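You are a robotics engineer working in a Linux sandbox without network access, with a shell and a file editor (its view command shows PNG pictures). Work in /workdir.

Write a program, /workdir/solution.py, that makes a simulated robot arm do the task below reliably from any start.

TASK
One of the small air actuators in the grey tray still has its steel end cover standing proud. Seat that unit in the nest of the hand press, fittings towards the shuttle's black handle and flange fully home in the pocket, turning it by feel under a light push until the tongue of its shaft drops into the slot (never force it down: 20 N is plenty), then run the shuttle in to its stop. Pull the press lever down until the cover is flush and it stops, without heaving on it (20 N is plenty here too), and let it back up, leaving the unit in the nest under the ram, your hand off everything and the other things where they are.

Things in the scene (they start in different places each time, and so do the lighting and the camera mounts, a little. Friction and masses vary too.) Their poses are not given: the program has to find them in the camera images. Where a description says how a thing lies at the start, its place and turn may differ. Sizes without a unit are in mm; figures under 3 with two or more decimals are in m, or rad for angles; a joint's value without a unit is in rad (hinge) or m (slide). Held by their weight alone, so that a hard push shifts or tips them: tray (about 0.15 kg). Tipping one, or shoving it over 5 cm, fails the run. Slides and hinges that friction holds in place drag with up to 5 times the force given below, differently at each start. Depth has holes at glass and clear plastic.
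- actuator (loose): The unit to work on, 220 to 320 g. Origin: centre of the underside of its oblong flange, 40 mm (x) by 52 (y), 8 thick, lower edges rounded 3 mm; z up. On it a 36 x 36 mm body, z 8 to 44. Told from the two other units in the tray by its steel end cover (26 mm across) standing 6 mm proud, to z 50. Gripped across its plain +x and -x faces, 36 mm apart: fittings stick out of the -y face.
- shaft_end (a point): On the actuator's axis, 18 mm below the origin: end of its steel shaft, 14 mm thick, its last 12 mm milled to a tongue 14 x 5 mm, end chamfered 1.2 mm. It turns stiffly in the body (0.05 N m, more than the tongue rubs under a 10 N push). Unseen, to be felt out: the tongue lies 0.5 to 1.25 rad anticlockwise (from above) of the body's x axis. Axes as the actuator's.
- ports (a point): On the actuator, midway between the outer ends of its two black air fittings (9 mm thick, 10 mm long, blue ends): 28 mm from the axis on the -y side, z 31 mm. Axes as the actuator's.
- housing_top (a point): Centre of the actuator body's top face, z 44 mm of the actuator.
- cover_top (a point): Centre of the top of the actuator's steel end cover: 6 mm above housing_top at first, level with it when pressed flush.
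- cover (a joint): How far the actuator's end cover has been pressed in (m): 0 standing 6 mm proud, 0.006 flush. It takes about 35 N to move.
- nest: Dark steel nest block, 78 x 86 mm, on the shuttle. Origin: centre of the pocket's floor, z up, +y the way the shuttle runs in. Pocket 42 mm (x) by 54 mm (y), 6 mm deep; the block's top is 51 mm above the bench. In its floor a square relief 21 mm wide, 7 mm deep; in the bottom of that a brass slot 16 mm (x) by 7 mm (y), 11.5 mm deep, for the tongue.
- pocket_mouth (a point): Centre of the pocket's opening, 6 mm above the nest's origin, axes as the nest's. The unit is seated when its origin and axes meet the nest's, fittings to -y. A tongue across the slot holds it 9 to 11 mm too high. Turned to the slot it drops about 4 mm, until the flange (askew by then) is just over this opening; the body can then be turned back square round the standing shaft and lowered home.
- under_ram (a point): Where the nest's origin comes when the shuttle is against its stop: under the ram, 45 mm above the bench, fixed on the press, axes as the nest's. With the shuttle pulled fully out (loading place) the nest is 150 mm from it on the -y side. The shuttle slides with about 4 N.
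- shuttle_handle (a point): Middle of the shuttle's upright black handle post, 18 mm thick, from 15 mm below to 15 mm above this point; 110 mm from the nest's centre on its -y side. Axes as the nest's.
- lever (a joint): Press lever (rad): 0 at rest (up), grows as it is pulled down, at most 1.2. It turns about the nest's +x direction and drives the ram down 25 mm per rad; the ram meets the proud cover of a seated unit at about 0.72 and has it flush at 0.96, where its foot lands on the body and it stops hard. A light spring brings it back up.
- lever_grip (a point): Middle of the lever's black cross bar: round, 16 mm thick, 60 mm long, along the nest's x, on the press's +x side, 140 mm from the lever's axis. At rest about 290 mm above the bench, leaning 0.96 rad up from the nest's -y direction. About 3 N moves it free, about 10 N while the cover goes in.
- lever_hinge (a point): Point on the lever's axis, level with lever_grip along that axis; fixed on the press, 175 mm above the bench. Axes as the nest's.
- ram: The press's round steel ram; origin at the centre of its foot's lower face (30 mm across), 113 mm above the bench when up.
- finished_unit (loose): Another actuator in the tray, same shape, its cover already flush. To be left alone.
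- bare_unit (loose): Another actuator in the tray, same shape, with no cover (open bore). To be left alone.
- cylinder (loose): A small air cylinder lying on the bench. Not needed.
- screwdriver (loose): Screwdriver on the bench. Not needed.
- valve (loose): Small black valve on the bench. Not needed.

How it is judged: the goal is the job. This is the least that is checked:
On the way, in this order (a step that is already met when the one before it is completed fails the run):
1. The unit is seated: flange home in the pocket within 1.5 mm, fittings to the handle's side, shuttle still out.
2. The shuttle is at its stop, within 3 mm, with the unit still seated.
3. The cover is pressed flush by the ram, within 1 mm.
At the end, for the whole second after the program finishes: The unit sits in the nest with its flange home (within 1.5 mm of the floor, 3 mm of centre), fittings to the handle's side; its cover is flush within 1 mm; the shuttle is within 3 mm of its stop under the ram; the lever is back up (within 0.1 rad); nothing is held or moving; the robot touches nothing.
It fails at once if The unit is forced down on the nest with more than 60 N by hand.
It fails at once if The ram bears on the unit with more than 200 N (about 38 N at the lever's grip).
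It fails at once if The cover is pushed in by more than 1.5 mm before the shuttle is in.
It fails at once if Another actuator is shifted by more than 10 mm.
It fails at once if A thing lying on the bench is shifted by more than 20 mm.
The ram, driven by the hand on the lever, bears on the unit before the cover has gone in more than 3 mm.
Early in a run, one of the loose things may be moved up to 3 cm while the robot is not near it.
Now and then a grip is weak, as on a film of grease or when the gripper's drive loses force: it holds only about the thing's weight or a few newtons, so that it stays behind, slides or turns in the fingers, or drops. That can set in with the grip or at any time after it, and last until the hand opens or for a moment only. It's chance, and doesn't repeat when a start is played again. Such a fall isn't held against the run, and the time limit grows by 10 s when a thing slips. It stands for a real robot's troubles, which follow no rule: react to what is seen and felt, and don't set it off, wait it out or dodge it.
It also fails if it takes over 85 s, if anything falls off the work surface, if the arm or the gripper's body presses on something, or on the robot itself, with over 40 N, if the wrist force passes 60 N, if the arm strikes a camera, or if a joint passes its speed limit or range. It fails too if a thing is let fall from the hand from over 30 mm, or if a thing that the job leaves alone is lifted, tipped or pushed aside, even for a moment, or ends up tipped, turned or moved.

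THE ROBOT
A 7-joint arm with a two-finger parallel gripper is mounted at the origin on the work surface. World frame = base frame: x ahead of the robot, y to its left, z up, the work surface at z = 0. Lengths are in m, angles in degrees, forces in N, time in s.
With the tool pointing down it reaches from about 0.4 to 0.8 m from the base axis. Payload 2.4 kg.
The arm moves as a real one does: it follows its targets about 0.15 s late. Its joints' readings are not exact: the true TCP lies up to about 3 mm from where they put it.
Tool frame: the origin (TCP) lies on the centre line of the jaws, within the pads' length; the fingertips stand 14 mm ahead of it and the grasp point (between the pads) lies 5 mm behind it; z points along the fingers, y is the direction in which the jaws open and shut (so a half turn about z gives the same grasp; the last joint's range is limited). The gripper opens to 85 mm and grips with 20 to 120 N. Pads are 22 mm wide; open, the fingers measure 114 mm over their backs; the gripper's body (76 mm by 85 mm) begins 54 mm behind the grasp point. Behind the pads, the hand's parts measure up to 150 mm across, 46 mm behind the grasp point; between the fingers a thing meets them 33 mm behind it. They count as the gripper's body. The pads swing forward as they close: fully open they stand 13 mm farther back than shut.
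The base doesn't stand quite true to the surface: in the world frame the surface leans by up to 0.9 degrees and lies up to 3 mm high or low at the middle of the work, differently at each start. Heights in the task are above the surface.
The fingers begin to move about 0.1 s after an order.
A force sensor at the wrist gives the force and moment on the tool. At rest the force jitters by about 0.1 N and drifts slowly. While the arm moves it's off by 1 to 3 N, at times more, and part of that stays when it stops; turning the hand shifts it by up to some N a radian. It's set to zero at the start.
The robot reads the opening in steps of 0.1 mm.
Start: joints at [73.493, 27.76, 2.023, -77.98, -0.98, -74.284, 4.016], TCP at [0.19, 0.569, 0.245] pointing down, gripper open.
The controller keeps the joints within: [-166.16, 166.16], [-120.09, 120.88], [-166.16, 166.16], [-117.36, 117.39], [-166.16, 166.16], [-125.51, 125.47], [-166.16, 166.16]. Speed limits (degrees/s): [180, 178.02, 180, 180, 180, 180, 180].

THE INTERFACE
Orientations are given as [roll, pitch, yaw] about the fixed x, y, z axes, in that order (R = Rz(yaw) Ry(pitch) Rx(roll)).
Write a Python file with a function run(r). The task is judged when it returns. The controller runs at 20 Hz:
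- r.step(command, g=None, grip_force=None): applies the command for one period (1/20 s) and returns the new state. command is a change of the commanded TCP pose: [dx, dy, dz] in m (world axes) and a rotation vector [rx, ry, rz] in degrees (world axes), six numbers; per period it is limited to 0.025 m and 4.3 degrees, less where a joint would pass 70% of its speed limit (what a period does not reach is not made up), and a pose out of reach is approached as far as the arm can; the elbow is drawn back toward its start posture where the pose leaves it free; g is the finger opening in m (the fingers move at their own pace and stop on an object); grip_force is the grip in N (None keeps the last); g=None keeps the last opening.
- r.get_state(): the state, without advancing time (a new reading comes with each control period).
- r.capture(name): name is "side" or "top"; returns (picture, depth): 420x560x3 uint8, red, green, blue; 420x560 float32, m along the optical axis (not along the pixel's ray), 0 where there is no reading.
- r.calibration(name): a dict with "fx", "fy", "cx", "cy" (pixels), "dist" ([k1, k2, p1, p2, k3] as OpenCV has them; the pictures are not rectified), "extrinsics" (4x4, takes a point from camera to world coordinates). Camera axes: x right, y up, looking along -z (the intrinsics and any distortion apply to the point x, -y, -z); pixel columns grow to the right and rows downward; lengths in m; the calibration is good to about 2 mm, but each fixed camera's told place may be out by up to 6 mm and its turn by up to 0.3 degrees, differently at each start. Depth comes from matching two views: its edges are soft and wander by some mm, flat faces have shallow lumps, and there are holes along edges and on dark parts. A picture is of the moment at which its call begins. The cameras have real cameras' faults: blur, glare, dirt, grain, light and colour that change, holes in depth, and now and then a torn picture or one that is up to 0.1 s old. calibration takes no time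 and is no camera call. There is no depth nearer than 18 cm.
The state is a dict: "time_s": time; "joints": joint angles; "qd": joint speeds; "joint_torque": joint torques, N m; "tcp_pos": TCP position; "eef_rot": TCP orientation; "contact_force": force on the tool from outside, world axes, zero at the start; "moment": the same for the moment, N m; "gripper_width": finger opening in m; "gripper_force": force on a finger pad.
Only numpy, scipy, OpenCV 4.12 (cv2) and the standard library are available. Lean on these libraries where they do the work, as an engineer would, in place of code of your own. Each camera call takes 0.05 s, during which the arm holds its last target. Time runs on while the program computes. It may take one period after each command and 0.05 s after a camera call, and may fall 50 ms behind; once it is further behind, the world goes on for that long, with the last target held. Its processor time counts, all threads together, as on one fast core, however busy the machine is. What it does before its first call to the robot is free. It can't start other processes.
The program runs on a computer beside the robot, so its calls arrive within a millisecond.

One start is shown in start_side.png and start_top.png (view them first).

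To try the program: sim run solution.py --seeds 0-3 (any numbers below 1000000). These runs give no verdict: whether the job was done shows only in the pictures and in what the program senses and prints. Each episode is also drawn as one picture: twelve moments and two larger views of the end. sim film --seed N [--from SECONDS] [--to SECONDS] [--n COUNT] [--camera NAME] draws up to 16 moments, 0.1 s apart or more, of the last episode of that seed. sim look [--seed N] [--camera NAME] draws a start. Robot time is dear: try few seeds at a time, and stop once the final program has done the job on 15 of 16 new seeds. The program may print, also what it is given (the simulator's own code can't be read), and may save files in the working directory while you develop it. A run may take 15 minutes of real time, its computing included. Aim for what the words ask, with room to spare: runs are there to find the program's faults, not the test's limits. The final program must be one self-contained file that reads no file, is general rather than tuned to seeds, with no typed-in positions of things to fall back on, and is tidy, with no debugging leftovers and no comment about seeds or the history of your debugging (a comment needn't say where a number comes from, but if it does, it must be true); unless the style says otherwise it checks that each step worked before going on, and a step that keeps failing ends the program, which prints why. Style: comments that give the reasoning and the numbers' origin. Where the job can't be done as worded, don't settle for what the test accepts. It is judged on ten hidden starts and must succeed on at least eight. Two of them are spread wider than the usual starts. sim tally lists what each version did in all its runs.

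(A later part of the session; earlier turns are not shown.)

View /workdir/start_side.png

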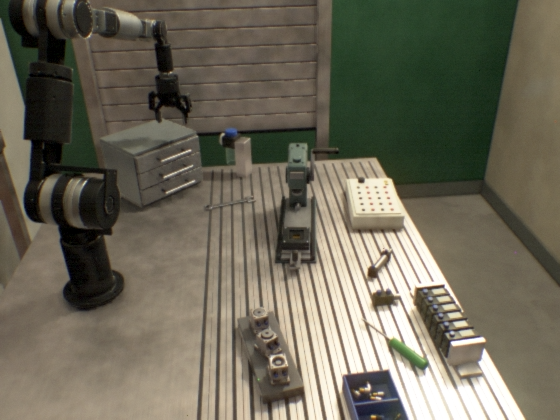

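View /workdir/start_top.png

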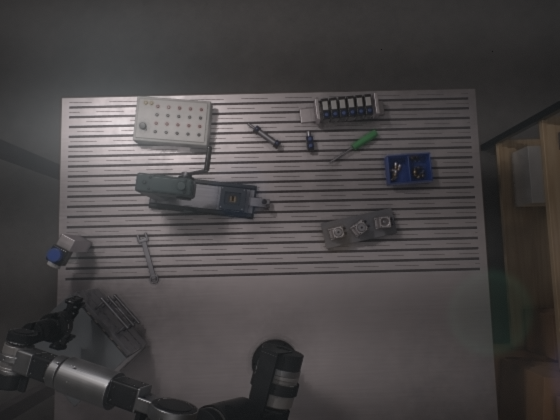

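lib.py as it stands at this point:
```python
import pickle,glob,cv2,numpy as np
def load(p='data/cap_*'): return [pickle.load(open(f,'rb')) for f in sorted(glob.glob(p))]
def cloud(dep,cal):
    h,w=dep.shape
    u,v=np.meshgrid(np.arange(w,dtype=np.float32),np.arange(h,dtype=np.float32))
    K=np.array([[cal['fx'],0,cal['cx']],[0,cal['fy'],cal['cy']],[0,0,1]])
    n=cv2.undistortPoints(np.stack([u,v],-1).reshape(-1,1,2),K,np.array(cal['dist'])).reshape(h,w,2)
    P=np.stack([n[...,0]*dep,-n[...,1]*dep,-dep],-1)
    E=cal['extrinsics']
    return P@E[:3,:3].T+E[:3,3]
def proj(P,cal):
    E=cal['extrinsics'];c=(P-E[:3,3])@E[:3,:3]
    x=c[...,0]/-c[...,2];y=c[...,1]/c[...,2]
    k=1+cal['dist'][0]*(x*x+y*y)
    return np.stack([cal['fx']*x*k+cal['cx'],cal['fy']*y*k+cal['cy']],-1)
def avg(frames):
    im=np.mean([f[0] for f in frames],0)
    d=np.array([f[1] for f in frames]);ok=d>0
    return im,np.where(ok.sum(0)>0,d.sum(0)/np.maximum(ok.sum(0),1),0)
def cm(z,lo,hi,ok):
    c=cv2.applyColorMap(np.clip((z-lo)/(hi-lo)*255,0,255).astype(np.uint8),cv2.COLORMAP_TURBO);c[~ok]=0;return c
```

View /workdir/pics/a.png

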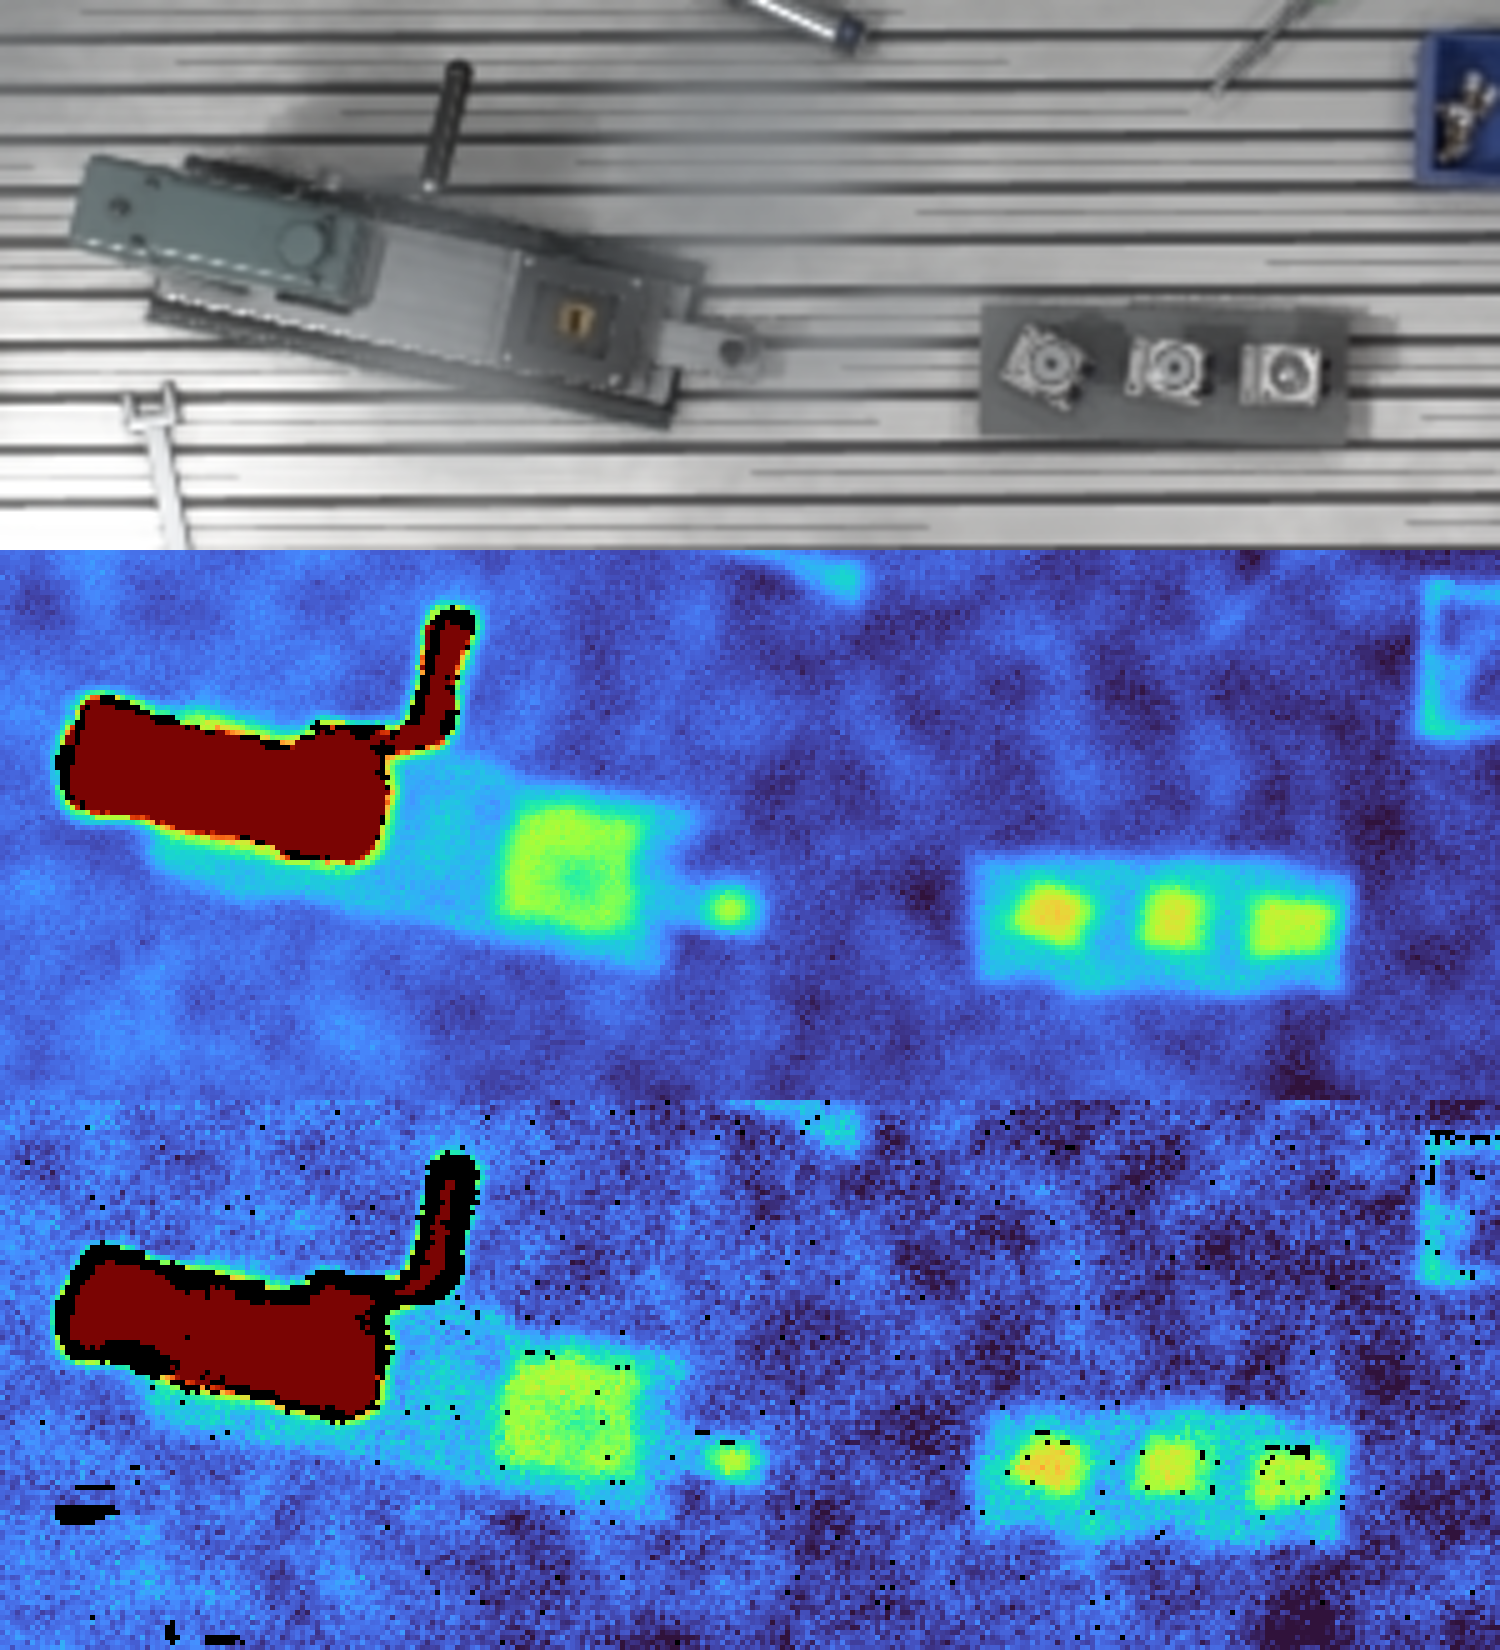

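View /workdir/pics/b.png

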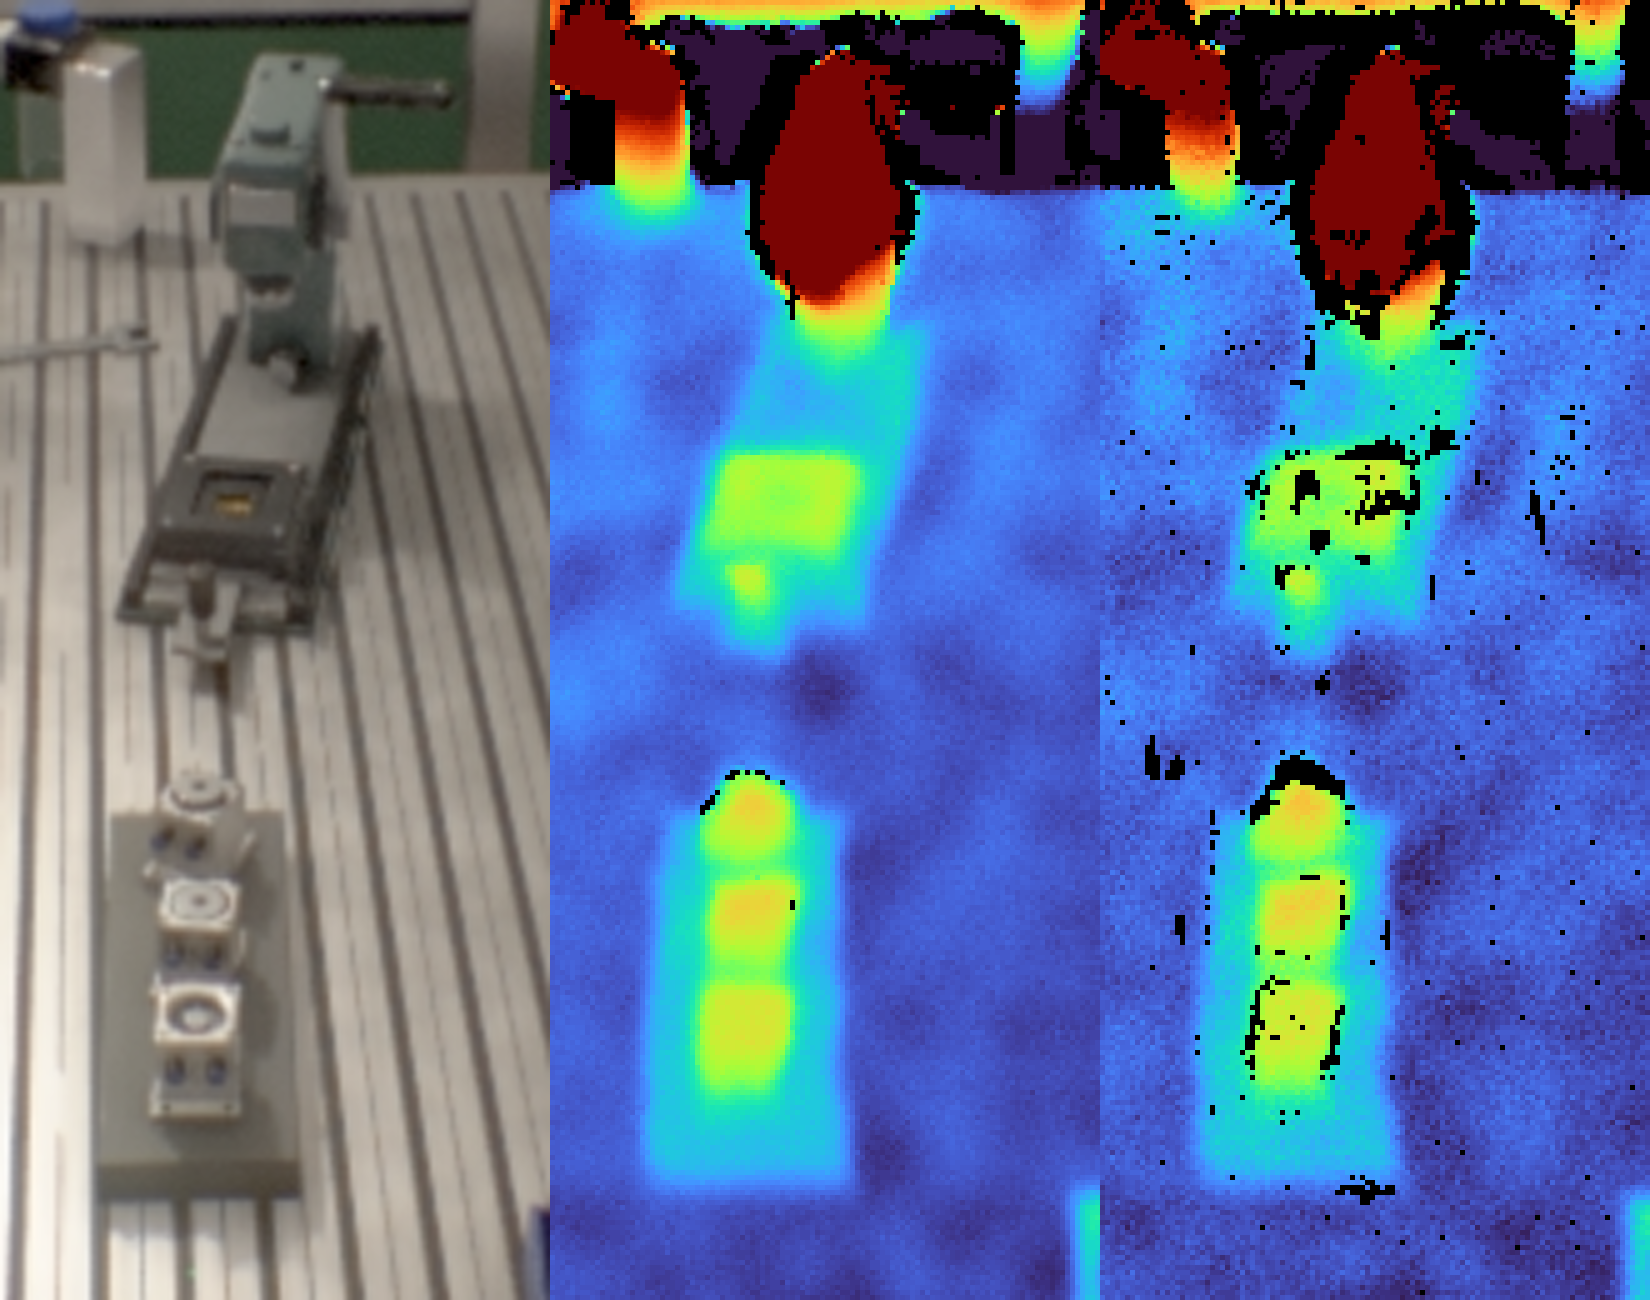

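```bash
cd /workdir; cat > v2.py <<'E'
from lib import *
from scipy import ndimage as ni
D=load()
def plane(P,ok):
    m=ok&(P[...,0]>.3)&(P[...,0]<.85)&(abs(P[...,1])<.6)&(abs(P[...,2])<.03)
    Q=P[m];A=np.c_[Q[:,:2],np.ones(len(Q))];w=np.ones(len(Q),bool)
    for t in (.015,.01,.007,.007):
        c=np.linalg.lstsq(A[w],Q[w,2],rcond=None)[0];w=abs(A@c-Q[:,2])<t
    return c
rt=[];rs=[];U=[]
for d in D:
    im,dep=avg(d['top']);P=cloud(dep,d['top_cal']);c=plane(P,dep>0)
    ims,deps=avg(d['side']);cs=plane(cloud(deps,d['side_cal']),deps>0)
    h=P[...,2]-P[...,0]*c[0]-P[...,1]*c[1]-c[2]
    m=(dep>0)&(h>.048)&(h<.1)&(P[...,0]>.3)&(P[...,0]<.72)&(P[...,1]<-.1)&(P[...,1]>-.6)
    L,n=ni.label(m);us=[]
    for i in range(1,n+1):
        s=(L==i).sum()
        if 70<s<250: us.append(np.r_[P[L==i].mean(0),s,np.percentile(h[L==i],80)])
    us=sorted(us,key=lambda u:-u[1]);print(c.round(4),cs.round(4),np.round(us,3).tolist());U.append(us)
    for I,cal,R in ((im,d['top_cal'],rt),(ims,d['side_cal'],rs)):
        row=[]
        for u in us[:3]:
            p=proj(u[:3],cal);cr=cv2.getRectSubPix(I.astype(np.float32),(34,34),(float(round(p[0]))+.5,float(round(p[1]))+.5))
            cr=np.clip(cr/np.percentile(cr,99.5),0,1)*255
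            row.append(cv2.resize(cr[:,:,::-1].astype(np.uint8),None,fx=8,fy=8,interpolation=cv2.INTER_CUBIC))
        while len(row)<3: row.append(row[0]*0)
        R.append(np.hstack(row))
for n,R in (('a',rt),('b',rs)): cv2.imwrite(f'pics/{n}.png',np.vstack([np.hstack(R[i:i+2]) for i in range(0,12,2)]))
E
python3 v2.py
```

View /workdir/pics/a.png

View /workdir/pics/b.png

```text
[0.0015 0.0098 0.0014] [-0.0041  0.0108  0.0065] [[0.465, -0.141, 0.061, 120.0, 0.068], [0.462, -0.222, 0.058, 103.0, 0.064], [0.456, -0.299, 0.056, 136.0, 0.061]]
[-0.01   -0.0032  0.002 ] [-0.0092  0.      0.0047] [[0.564, -0.264, 0.055, 137.0, 0.062], [0.545, -0.342, 0.059, 127.0, 0.07], [0.53, -0.415, 0.059, 130.0, 0.068]]
[ 0.0134 -0.0002 -0.0084] [ 0.0163  0.0012 -0.0176] [[0.474, -0.149, 0.06, 154.0, 0.07], [0.494, -0.227, 0.055, 114.0, 0.061], [0.513, -0.306, 0.061, 134.0, 0.071]]
[-0.0109  0.0037  0.013 ] [-0.015  -0.0033 -0.0006] [[0.556, -0.149, 0.064, 99.0, 0.061], [0.547, -0.227, 0.063, 108.0, 0.06], [0.539, -0.307, 0.067, 128.0, 0.069]]
[0.0051 0.011  0.0053] [ 0.0079  0.0119 -0.0067] [[0.522, -0.171, 0.068, 137.0, 0.071], [0.514, -0.253, 0.062, 118.0, 0.061]]
[ 0.0025  0.0128 -0.0058] [0.001  0.0153 0.0028] [[0.554, -0.258, 0.051, 135.0, 0.064], [0.525, -0.328, 0.053, 167.0, 0.068], [0.495, -0.402, 0.052, 141.0, 0.07]]
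[-0.0105 -0.0028  0.0093] [-0.0077  0.0019 -0.    ] [[0.586, -0.161, 0.066, 129.0, 0.07], [0.569, -0.24, 0.063, 119.0, 0.064]]
[-0.0051 -0.0008 -0.0043] [-0.0063 -0.0055  0.0046] [[0.555, -0.155, 0.05, 119.0, 0.061], [0.543, -0.232, 0.056, 173.0, 0.071]]
[ 0.0123  0.0107 -0.005 ] [0.0075 0.0126 0.0025] [[0.471, -0.168, 0.055, 118.0, 0.059], [0.504, -0.238, 0.062, 142.0, 0.073]]
[-0.0072 -0.0067  0.0107] [-0.0109 -0.0003 -0.0004] [[0.533, -0.266, 0.07, 106.0, 0.069], [0.565, -0.34, 0.068, 102.0, 0.064], [0.598, -0.419, 0.066, 107.0, 0.061]]
[-0.0113  0.0082 -0.0052] [-0.0119  0.0107  0.0136] [[0.445, -0.281, 0.046, 118.0, 0.064], [0.444, -0.363, 0.043, 136.0, 0.059], [0.435, -0.44, 0.048, 127.0, 0.069]]
[ 0.0019 -0.0054 -0.0032] [ 0.0052 -0.0024  0.0028] [[0.405, -0.174, 0.06, 106.0, 0.069], [0.413, -0.25, 0.059, 150.0, 0.066], [0.426, -0.329, 0.059, 131.0, 0.065]]
```

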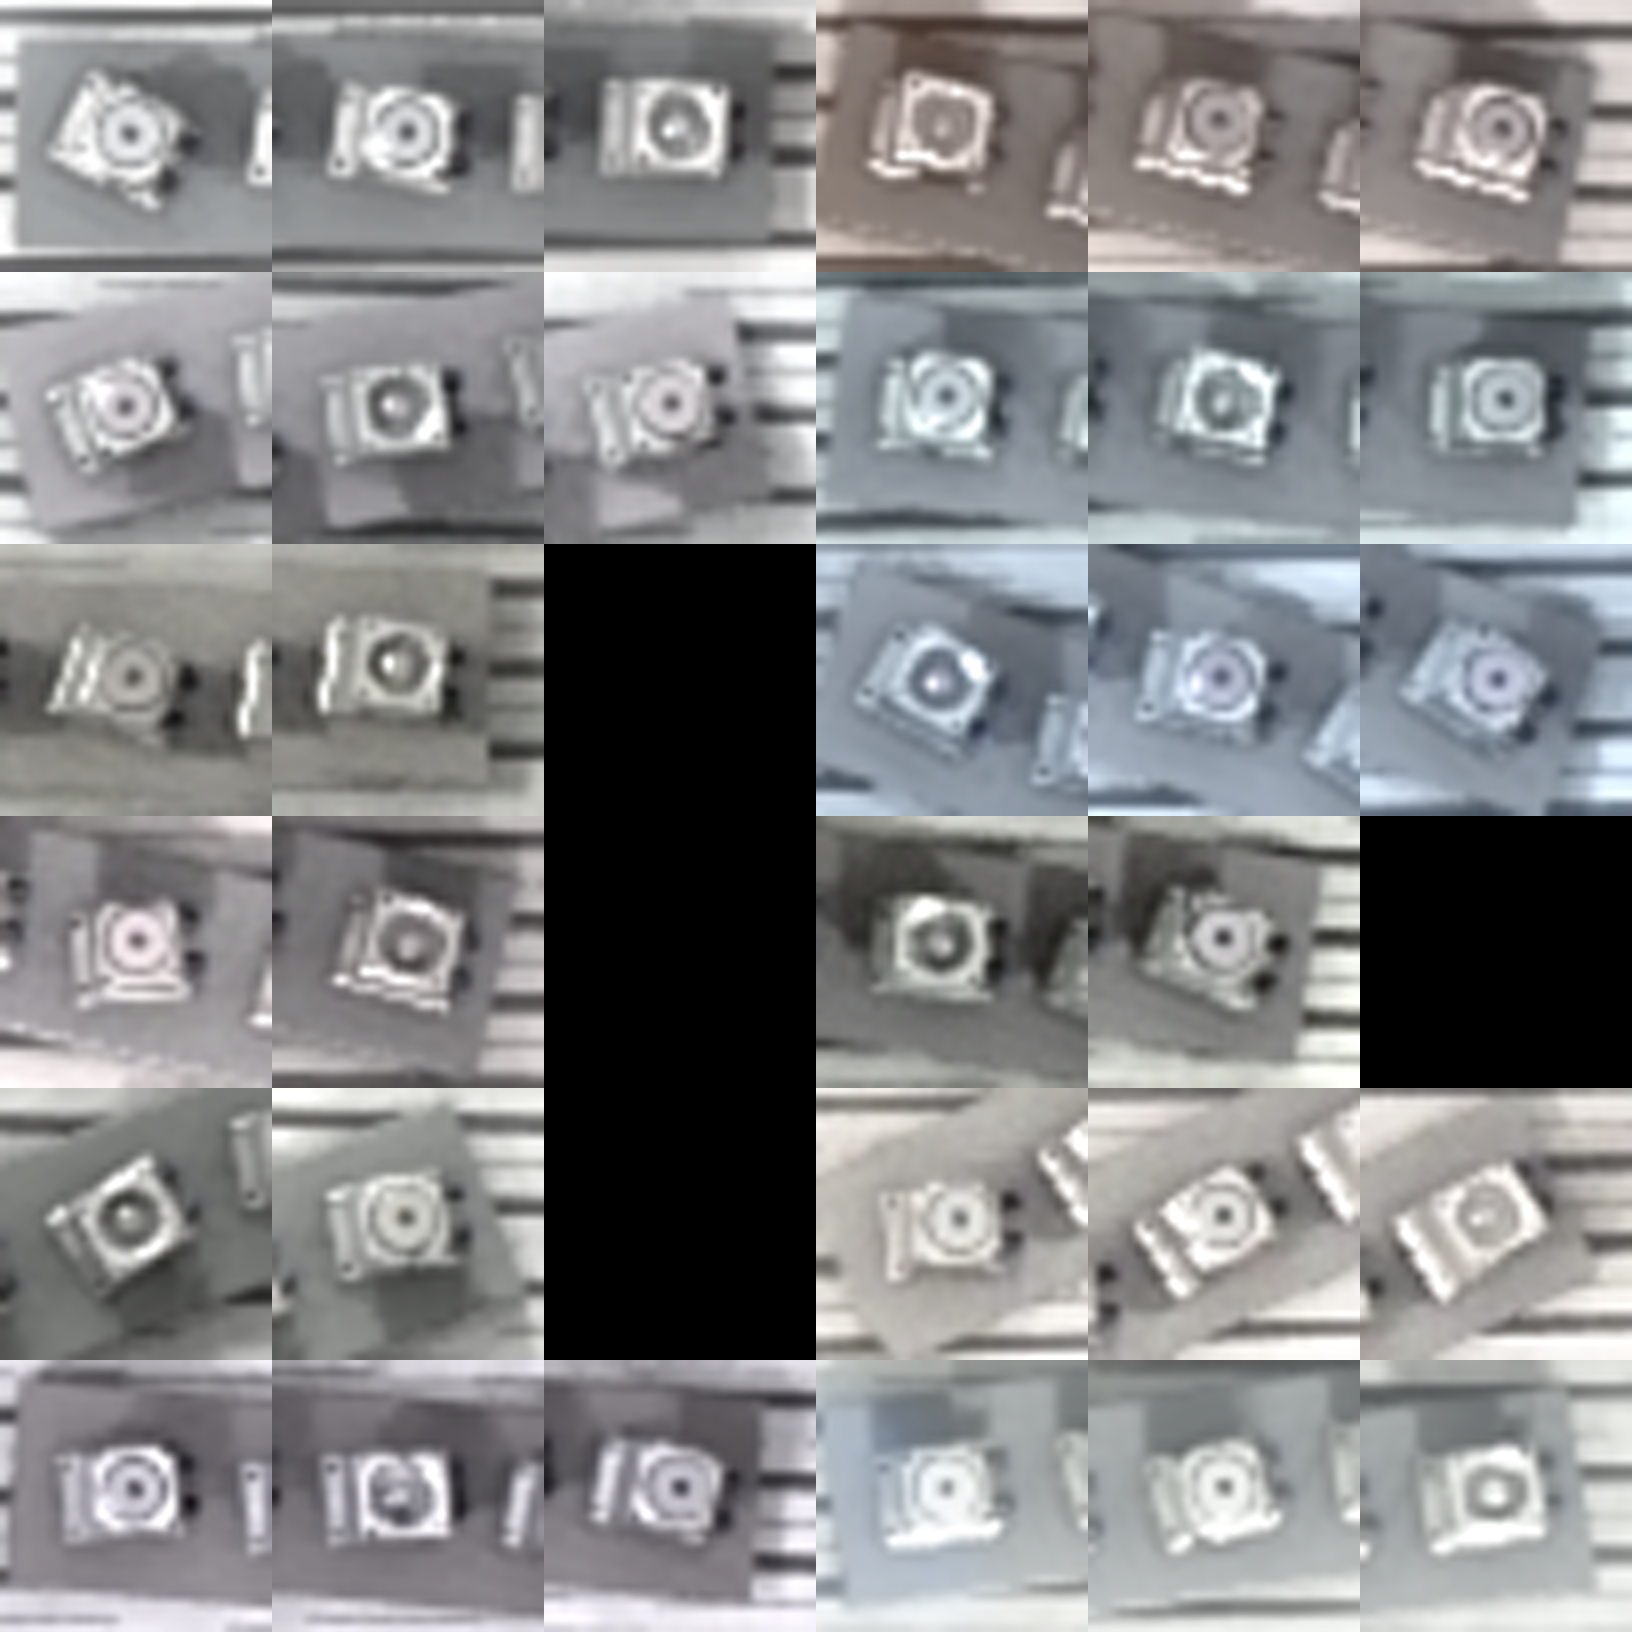

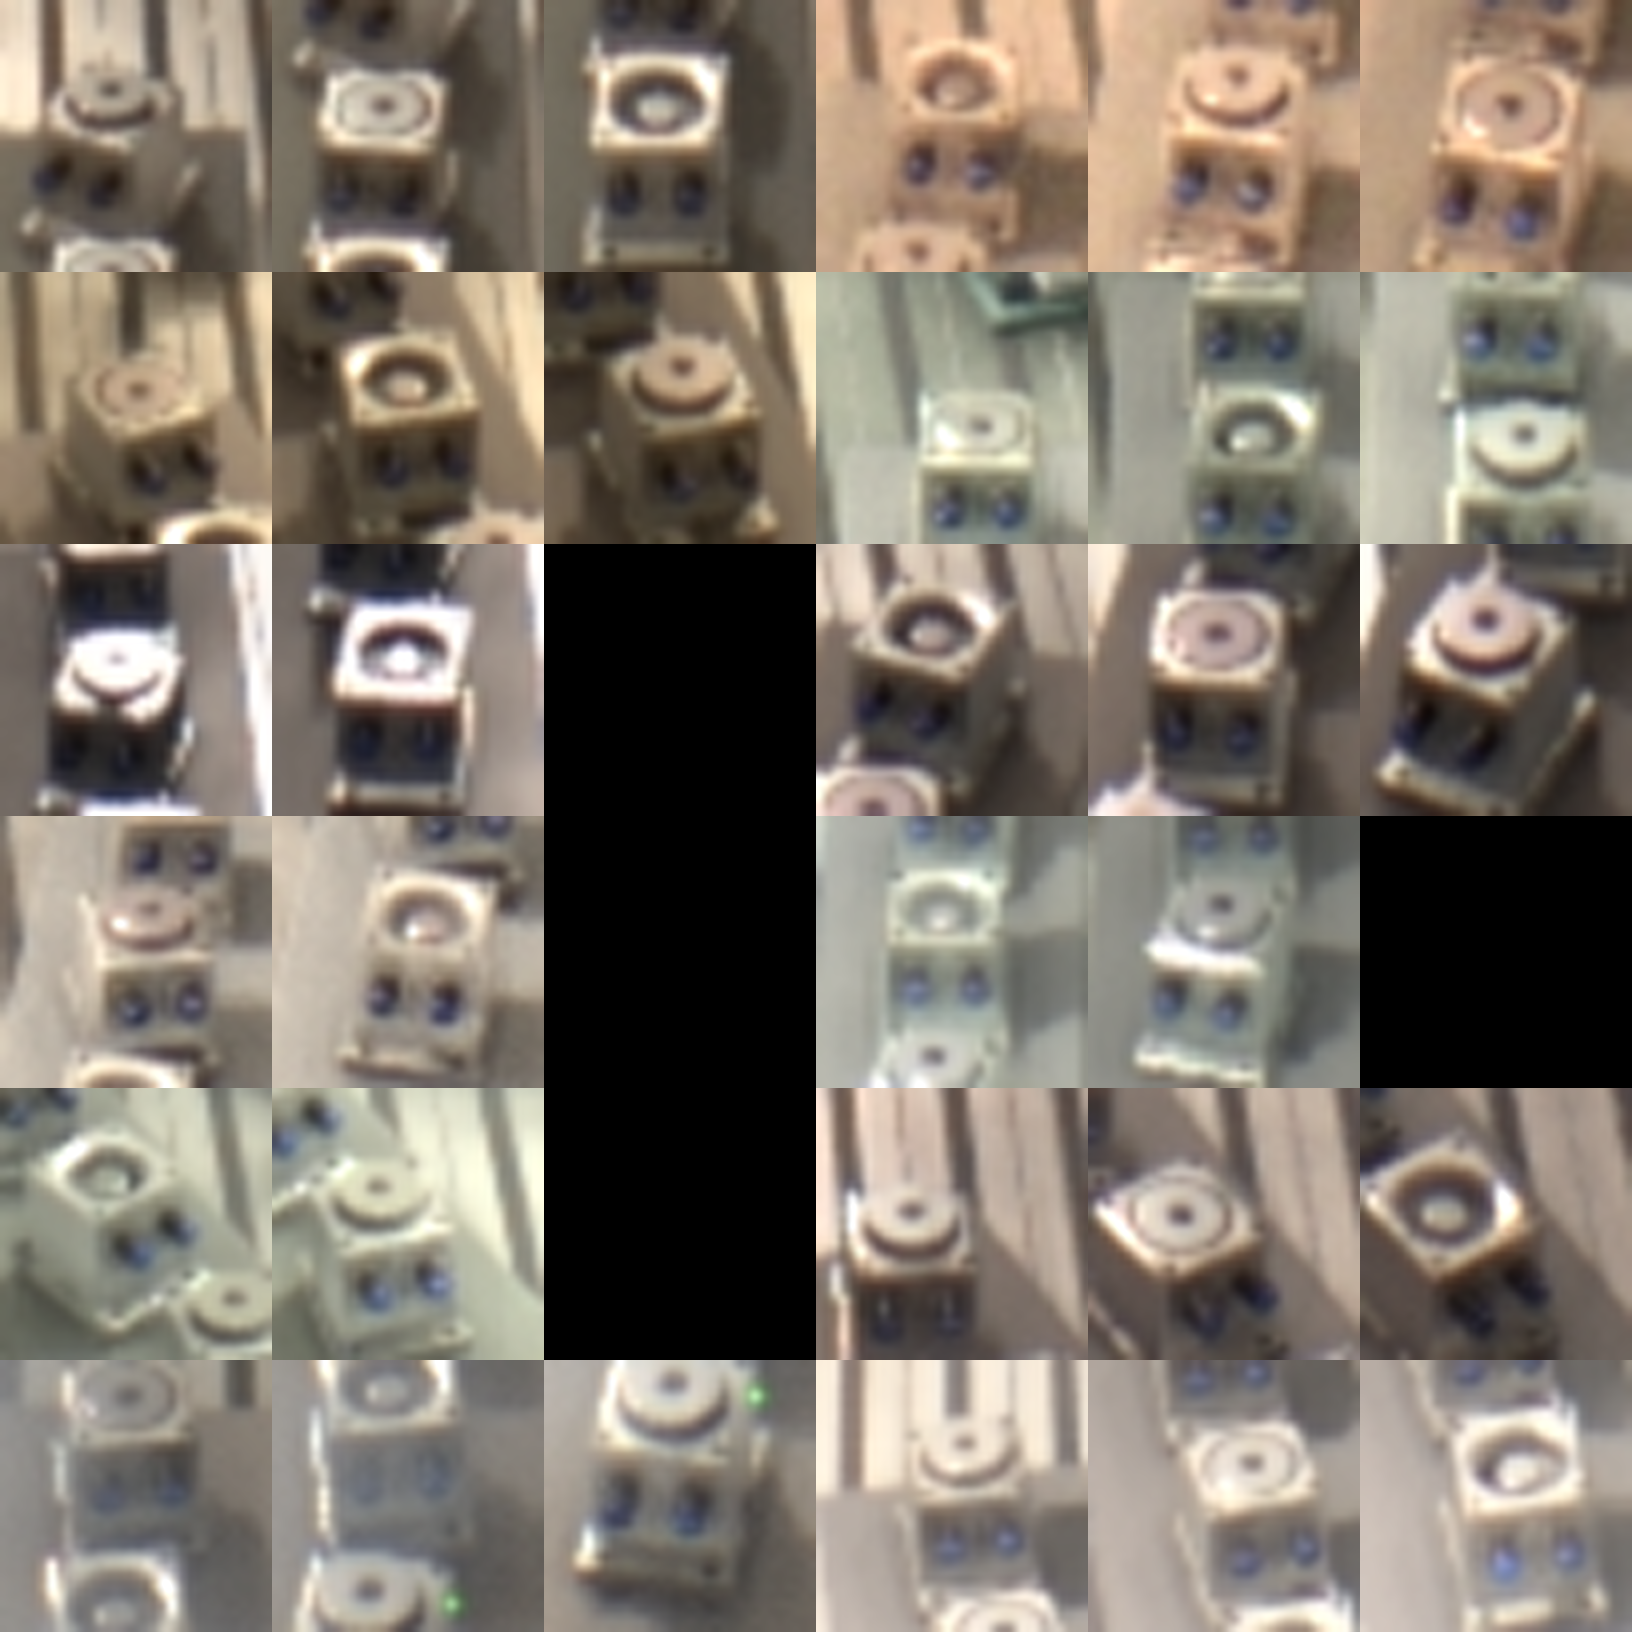

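```bash
cd /workdir; cat >> lib.py <<'E'
def plane(P,ok):
    m=ok&(P[...,0]>.3)&(P[...,0]<.85)&(abs(P[...,1])<.6)&(abs(P[...,2])<.03)
    Q=P[m];A=np.c_[Q[:,:2],np.ones(len(Q))];w=np.ones(len(Q),bool)
    for t in (.015,.01,.007,.007):
        c=np.linalg.lstsq(A[w],Q[w,2],rcond=None)[0];w=abs(A@c-Q[:,2])<t
    return c
def ray(px,cal,z):
    E=cal['extrinsics'];d=E[:3,:3]@np.array([(px[0]-cal['cx'])/cal['fx'],-(px[1]-cal['cy'])/cal['fy'],-1])
    return E[:3,3]+d*(z-E[2,3])/d[2]
E
cat > v3.py <<'E'
from lib import *
from scipy import ndimage as ni
from scipy.optimize import minimize
D=load();poses=[]
def rect(im,cal,c,pose,z,xr=(-130,130),yr=(-160,320),s=1):
    X,Y=np.meshgrid(np.arange(*xr,s)*1e-3,np.arange(*yr,s)*1e-3,indexing='ij')
    co,si=np.cos(pose[2]),np.sin(pose[2])
    x=pose[0]+co*X-si*Y;y=pose[1]+si*X+co*Y
    n=np.array([-c[0],-c[1],1])
    p=proj(np.stack([x,y,c[0]*x+c[1]*y+c[2]],-1)+n*(z-.045)+[0,0,.045],cal).astype(np.float32)
    return cv2.remap(im.astype(np.float32),p[...,0],p[...,1],cv2.INTER_CUBIC)
S=[]
for d in D:
    cal=d['top_cal'];im,dep=avg(d['top']);P=cloud(dep,cal);c=plane(P,dep>0)
    k=cal['extrinsics'][2,3]/(cal['extrinsics'][2,3]-(c[0]*.55+c[2]));P=cloud(dep*k,cal);c=plane(P,dep>0)
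    h=P[...,2]-P[...,0]*c[0]-P[...,1]*c[1]-c[2]
    reg=(dep>0)&(P[...,0]>.35)&(P[...,0]<.7)&(P[...,1]>-.2)&(P[...,1]<.3)&(h>.025)&(h<.06)
    b=ni.gaussian_filter(np.log((im[...,0]+5)/(im[...,2]+5)),1.5)*reg
    v,u=np.unravel_index(b.argmax(),b.shape);n=ray((u,v),cal,.038)
    hd=P[(dep>0)&(h>.2)&(h<.25)&(P[...,0]>.35)&(abs(P[...,1]-.2)<.2)]
    m=np.median(hd,0);yaw=np.arctan2(m[1]-n[1],m[0]-n[0])-np.pi/2
    S.append((im,cal,c,h,P,dep));poses.append([n[0],n[1],yaw]);print(np.round(poses[-1],3),np.percentile(h[(dep>0)&(h>.2)&(h<.27)&(P[...,0]>.35)&(abs(P[...,1]-.2)<.2)],[50,70]))
def feat(i,pose):
    im,cal,c=S[i][:3];g=np.log(im.mean(2)+5);g=g-ni.gaussian_filter(g,3)
    a=np.r_[rect(g,cal,c,pose,.051,(-44,44),(-48,48),2).ravel(),rect(g,cal,c,pose,.02,(-56,56),(50,100),2).ravel(),rect(g,cal,c,pose,.03,(-20,20),(-130,-60),2).ravel(),rect(g,cal,c,pose,.23,(-28,28),(130,270),2).ravel()]
    return (a-a.mean())/a.std()
for it in range(3):
    M=np.mean([feat(i,p) for i,p in enumerate(poses)],0)
    poses=[minimize(lambda p:-(feat(i,p)*M).mean(),p0,method='Nelder-Mead',options=dict(initial_simplex=np.vstack([p0,p0+np.diag([.002,.002,.02])]),xatol=1e-4)).x for i,p0 in enumerate(poses)]
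print(np.round(poses,4));pickle.dump(poses,open('data/poses.pkl','wb'))
rows=[]
for z in (.02,.051,.232,.29):
    A=np.mean([(lambda a:a/np.median(a,(0,1)))(rect(s[0],s[1],s[2],p,z,(-80,130),s=.5)) for s,p in zip(S,poses)],0)
    A=np.ascontiguousarray(np.clip(A*150,0,255).astype(np.uint8)[:,:,::-1])
    for y in range(-160,320,20): cv2.line(A,((y+160)*2,0),((y+160)*2,8),(0,0,255));cv2.putText(A,str(y),((y+160)*2-10,20),0,.35,(0,0,255))
    for x in range(-80,130,20): cv2.line(A,(0,(x+80)*2),(8,(x+80)*2),(0,0,255));cv2.putText(A,str(x),(10,(x+80)*2+4),0,.35,(0,0,255))
    rows.append(A)
# mean height
Q=[]
for s,p in zip(S,poses):
    P=s[4][s[5]>0];h=s[3][s[5]>0];co,si=np.cos(p[2]),np.sin(p[2]);e=P[:,:2]-p[:2]
    Q.append(np.c_[e@[co,si],e@[-si,co],h]*1e3)
Q=np.vstack(Q)
from scipy.stats import binned_statistic_2d as b2
H=b2(Q[:,0],Q[:,1],Q[:,2],'median',[np.arange(-80,131,5),np.arange(-160,321,5)]).statistic
np.set_printoptions(linewidth=400,threshold=100000);print(np.arange(-157,320,10));print(np.c_[np.arange(-77,130,5),np.nan_to_num(H[:,::2]).astype(int)][::2])
cv2.imwrite('pics/a.png',np.vstack(rows))
E
python3 v3.py
```

View /workdir/pics/a.png

```text
[ 0.501  0.18  -0.206] [0.22067084 0.22299595]
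[ 0.503  0.031 -0.2  ] [0.22103854 0.22280176]
[0.502 0.132 0.058] [0.22167281 0.22420944]
[0.622 0.074 0.217] [0.21956037 0.22197955]
[ 0.53   0.154 -0.186] [0.22168959 0.22350058]
[ 0.48   0.002 -0.102] [0.22095773 0.2233254 ]
[ 0.471  0.149 -0.061] [0.22110374 0.22302579]
[0.451 0.155 0.116] [0.21886953 0.22167716]
[ 0.591  0.037 -0.085] [0.22028547 0.22251916]
[0.611 0.103 0.132] [0.21992554 0.22205834]
[ 0.53   0.091 -0.17 ] [0.22074252 0.22290017]
[ 0.527  0.058 -0.201] [0.22069455 0.22301351]
[[ 0.4985  0.1807 -0.214 ]
 [ 0.5054  0.0325 -0.1885]
 [ 0.5039  0.1305  0.0368]
 [ 0.6221  0.0736  0.2077]
 [ 0.5317  0.1538 -0.1754]
 [ 0.4811  0.0037 -0.0969]
 [ 0.4705  0.149  -0.0501]
 [ 0.4519  0.1569  0.1239]
 [ 0.5895  0.0359 -0.1137]
 [ 0.6107  0.1031  0.1268]
 [ 0.5309  0.0921 -0.1531]
 [ 0.5265  0.0571 -0.2019]]
[-157 -147 -137 -127 -117 -107  -97  -87  -77  -67  -57  -47  -37  -27  -17   -7    3   13   23   33   43   53   63   73   83   93  103  113  123  133  143  153  163  173  183  193  203  213  223  233  243  253  263  273  283  293  303  313]
[[-77   0   1   1   0   0   0  -1  -1   0  -1   0   0   0   0   1   0   0   0  -1  -1  -1   0  -1   0   0   0   0   0   0   0   0   0   0   0   0   0  -1  -1   0  -1   0   0   0   0   0   0   0   0]
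 [-67   1   0   1   0   0   0   0   0   0   0   1   0   1   3   2   0   0   1   1   0   1   2   0   3   1   2   2   3   2   1   1   0   0   0   1   0   1   0   0   1   2   4   2   3   0   1   0   0]
 [-57   0   0   1   0   0   0   0   1   0   5   8   9  10  11  12  10   9  11  11  11  12  14  11  13  11  13  12  11  12  10  10  11  11   9  11  10  11  10  11  12  10  12  13  13  10   9   2   0]
 [-47   0   0   0   1   0   0   0   0   2  11  17  20  22  23  21  20  20  23  23  23  21  18  17  18  18  19  18  19  19  18  18  18  18  19  18  18  17  16  17  18  19  19  20  19  17  11   4  -1]
 [-37   0   0   0   0   0   0  -1   0   4  10  16  24  35  38  38  35  36  37  38  40  31  22  16  16  16  17  17  17  17  17  19  22  22  23  22  19  16  15  18  21  22  22  22  20  18  11   7   0]
 [-27  -1   0   0   0   0   0   0   0   2   9  17  27  43  48  47  47  47  48  48  48  35  23  15  15  16  16  16  20 146 158 147 180 171 167 154 152 148 123 117 142 140 142 131 122  77  32  32  15]
 [-17   0  -1   0   4   8   8   7   8  12  16  20  29  46  48  45  44  44  47  48  49  35  22  16  14  16  16  19 135 161  63 220 219 219 218 216 218 217 217 217 219 219 220 220 217 203 192  63   8]
 [ -7   0  -1   0  13  32  38  27  21  22  22  24  32  47  47  43  39  38  44  47  49  36  21  17  17  16  19  21  91 196 226 228 224 222 221 222 222 221 221 221 222 222 222 222 220 212 190  60   5]
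 [  3   0   0   1  15  39  48  31  24  23  23  24  32  48  47  44  38  38  44  46  46  35  24  18  16  17  17  19  89 198 226 230 228 222 221 221 222 222 221 222 222 222 224 222 219 214 190 142  42]
 [ 13   0   0   2   9  24  26  21  16  17  19  21  31  47  47  45  43  44  46  47  46  37  22  16  16  16  15  19 144 177 222 225 222 222 219 220 220 221 220 221 221 221 221 221 218 210 198 109   0]
 [ 23   1   0   0   3   5   8   8   6   9  14  19  30  46  48  48  48  48  49  49  47  36  23  16  14  16  17  17 107 187 213 219 216 212 209 209 204 206 207 205 204 211 208 209 205 205 193 141   0]
 [ 33   0   0   0   0   1  -1   1   1   4  10  18  30  43  46  46  44  45  45  47  44  33  23  15  14  17  17  17  33 159 185 205 203 190 178 175 170 187 173 171 177 176 177 172 162 184 180 163 136]
 [ 43   0   0  -1   0  -1   0   0   2   2  10  18  23  31  31  32  30  30  31  31  31  25  20  16  18  19  17  18  20 151  96 186 180 167 147 119 134  86 125 102  90 103  62  99  93  58  40  53  61]
 [ 53   0  -1   0   0   0   0  -1   0   2   8  15  18  19  18  17  16  14  17  16  17  17  19 123 190  18  17  19  37  63  62 168 163 148 101  82  70  49  48  34  40  39  44  42  45  45  38  31  22]
 [ 63  -1   0   0   0   0   0   0   0   0   3   8   6   7   4   5   5   5   4   5   3   7  14 249  11  14  10   8  43  61  34 131 113 104  88  59  42  28  12  13  13  12  18   9  12   8  10  10   7]
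 [ 73  -1   0  -1   0   0   0   0  -1   0   0   1   0   0   0   0   0  -1  -2  -1   0   1   1   8  11   0   9  15  31  36  21  65  46  44  40  38  24  12   3   2   1   1   2   0   0   0   0   0   0]
 [ 83   0   0   0   0   0   0   0   0  -1   0   0   0   0   0   0   1   0  -2  -1   0   0   3  41   3   0   2   4  36   2  30  26  24  21  15  16   8   3   1   0   1   0   0   0   0   0   0   0  -1]
 [ 93  -1  -1   0   0   0   0  -2   0   0  -1   0   0   0   1   0   0   0   0   0   0   0   2  64  19   0   7  15  18  31  22   9   2   3   4   3   0   0   0   0   0   1   1   0   0   0   0   0  -1]
 [103  -1  -1   0  -2  -1  -1   0   0  -1  -1   0   0   1   0   2   1   0   0   0  -1   0   3   7   4   5  12  16  31   2  10   5   1   0   0   0   0   0   0   1   0   0   1   1  -1   1   0  -1  -1]
 [113  -3  -2  -2   0  -1  -1   0   0   0  -1  -1   1   0   1   0   0   2   0   0   0   0   2  17   3   2   9  22   1  16   5   1   0   0   0   0  -1   0   0   0   1   0   0   0  -1  -1  -2   0   0]
 [123   0   0  -1  -1  -1   0   0   0   0   0   0   0   0   0   1   1   1   0   0   0   0   2   3   4   3  17  15   4   4   2   1  -1  -1   0  -1   0  -1   0   0   0   0   0   0   1  -1   0  -1  -1]]
```

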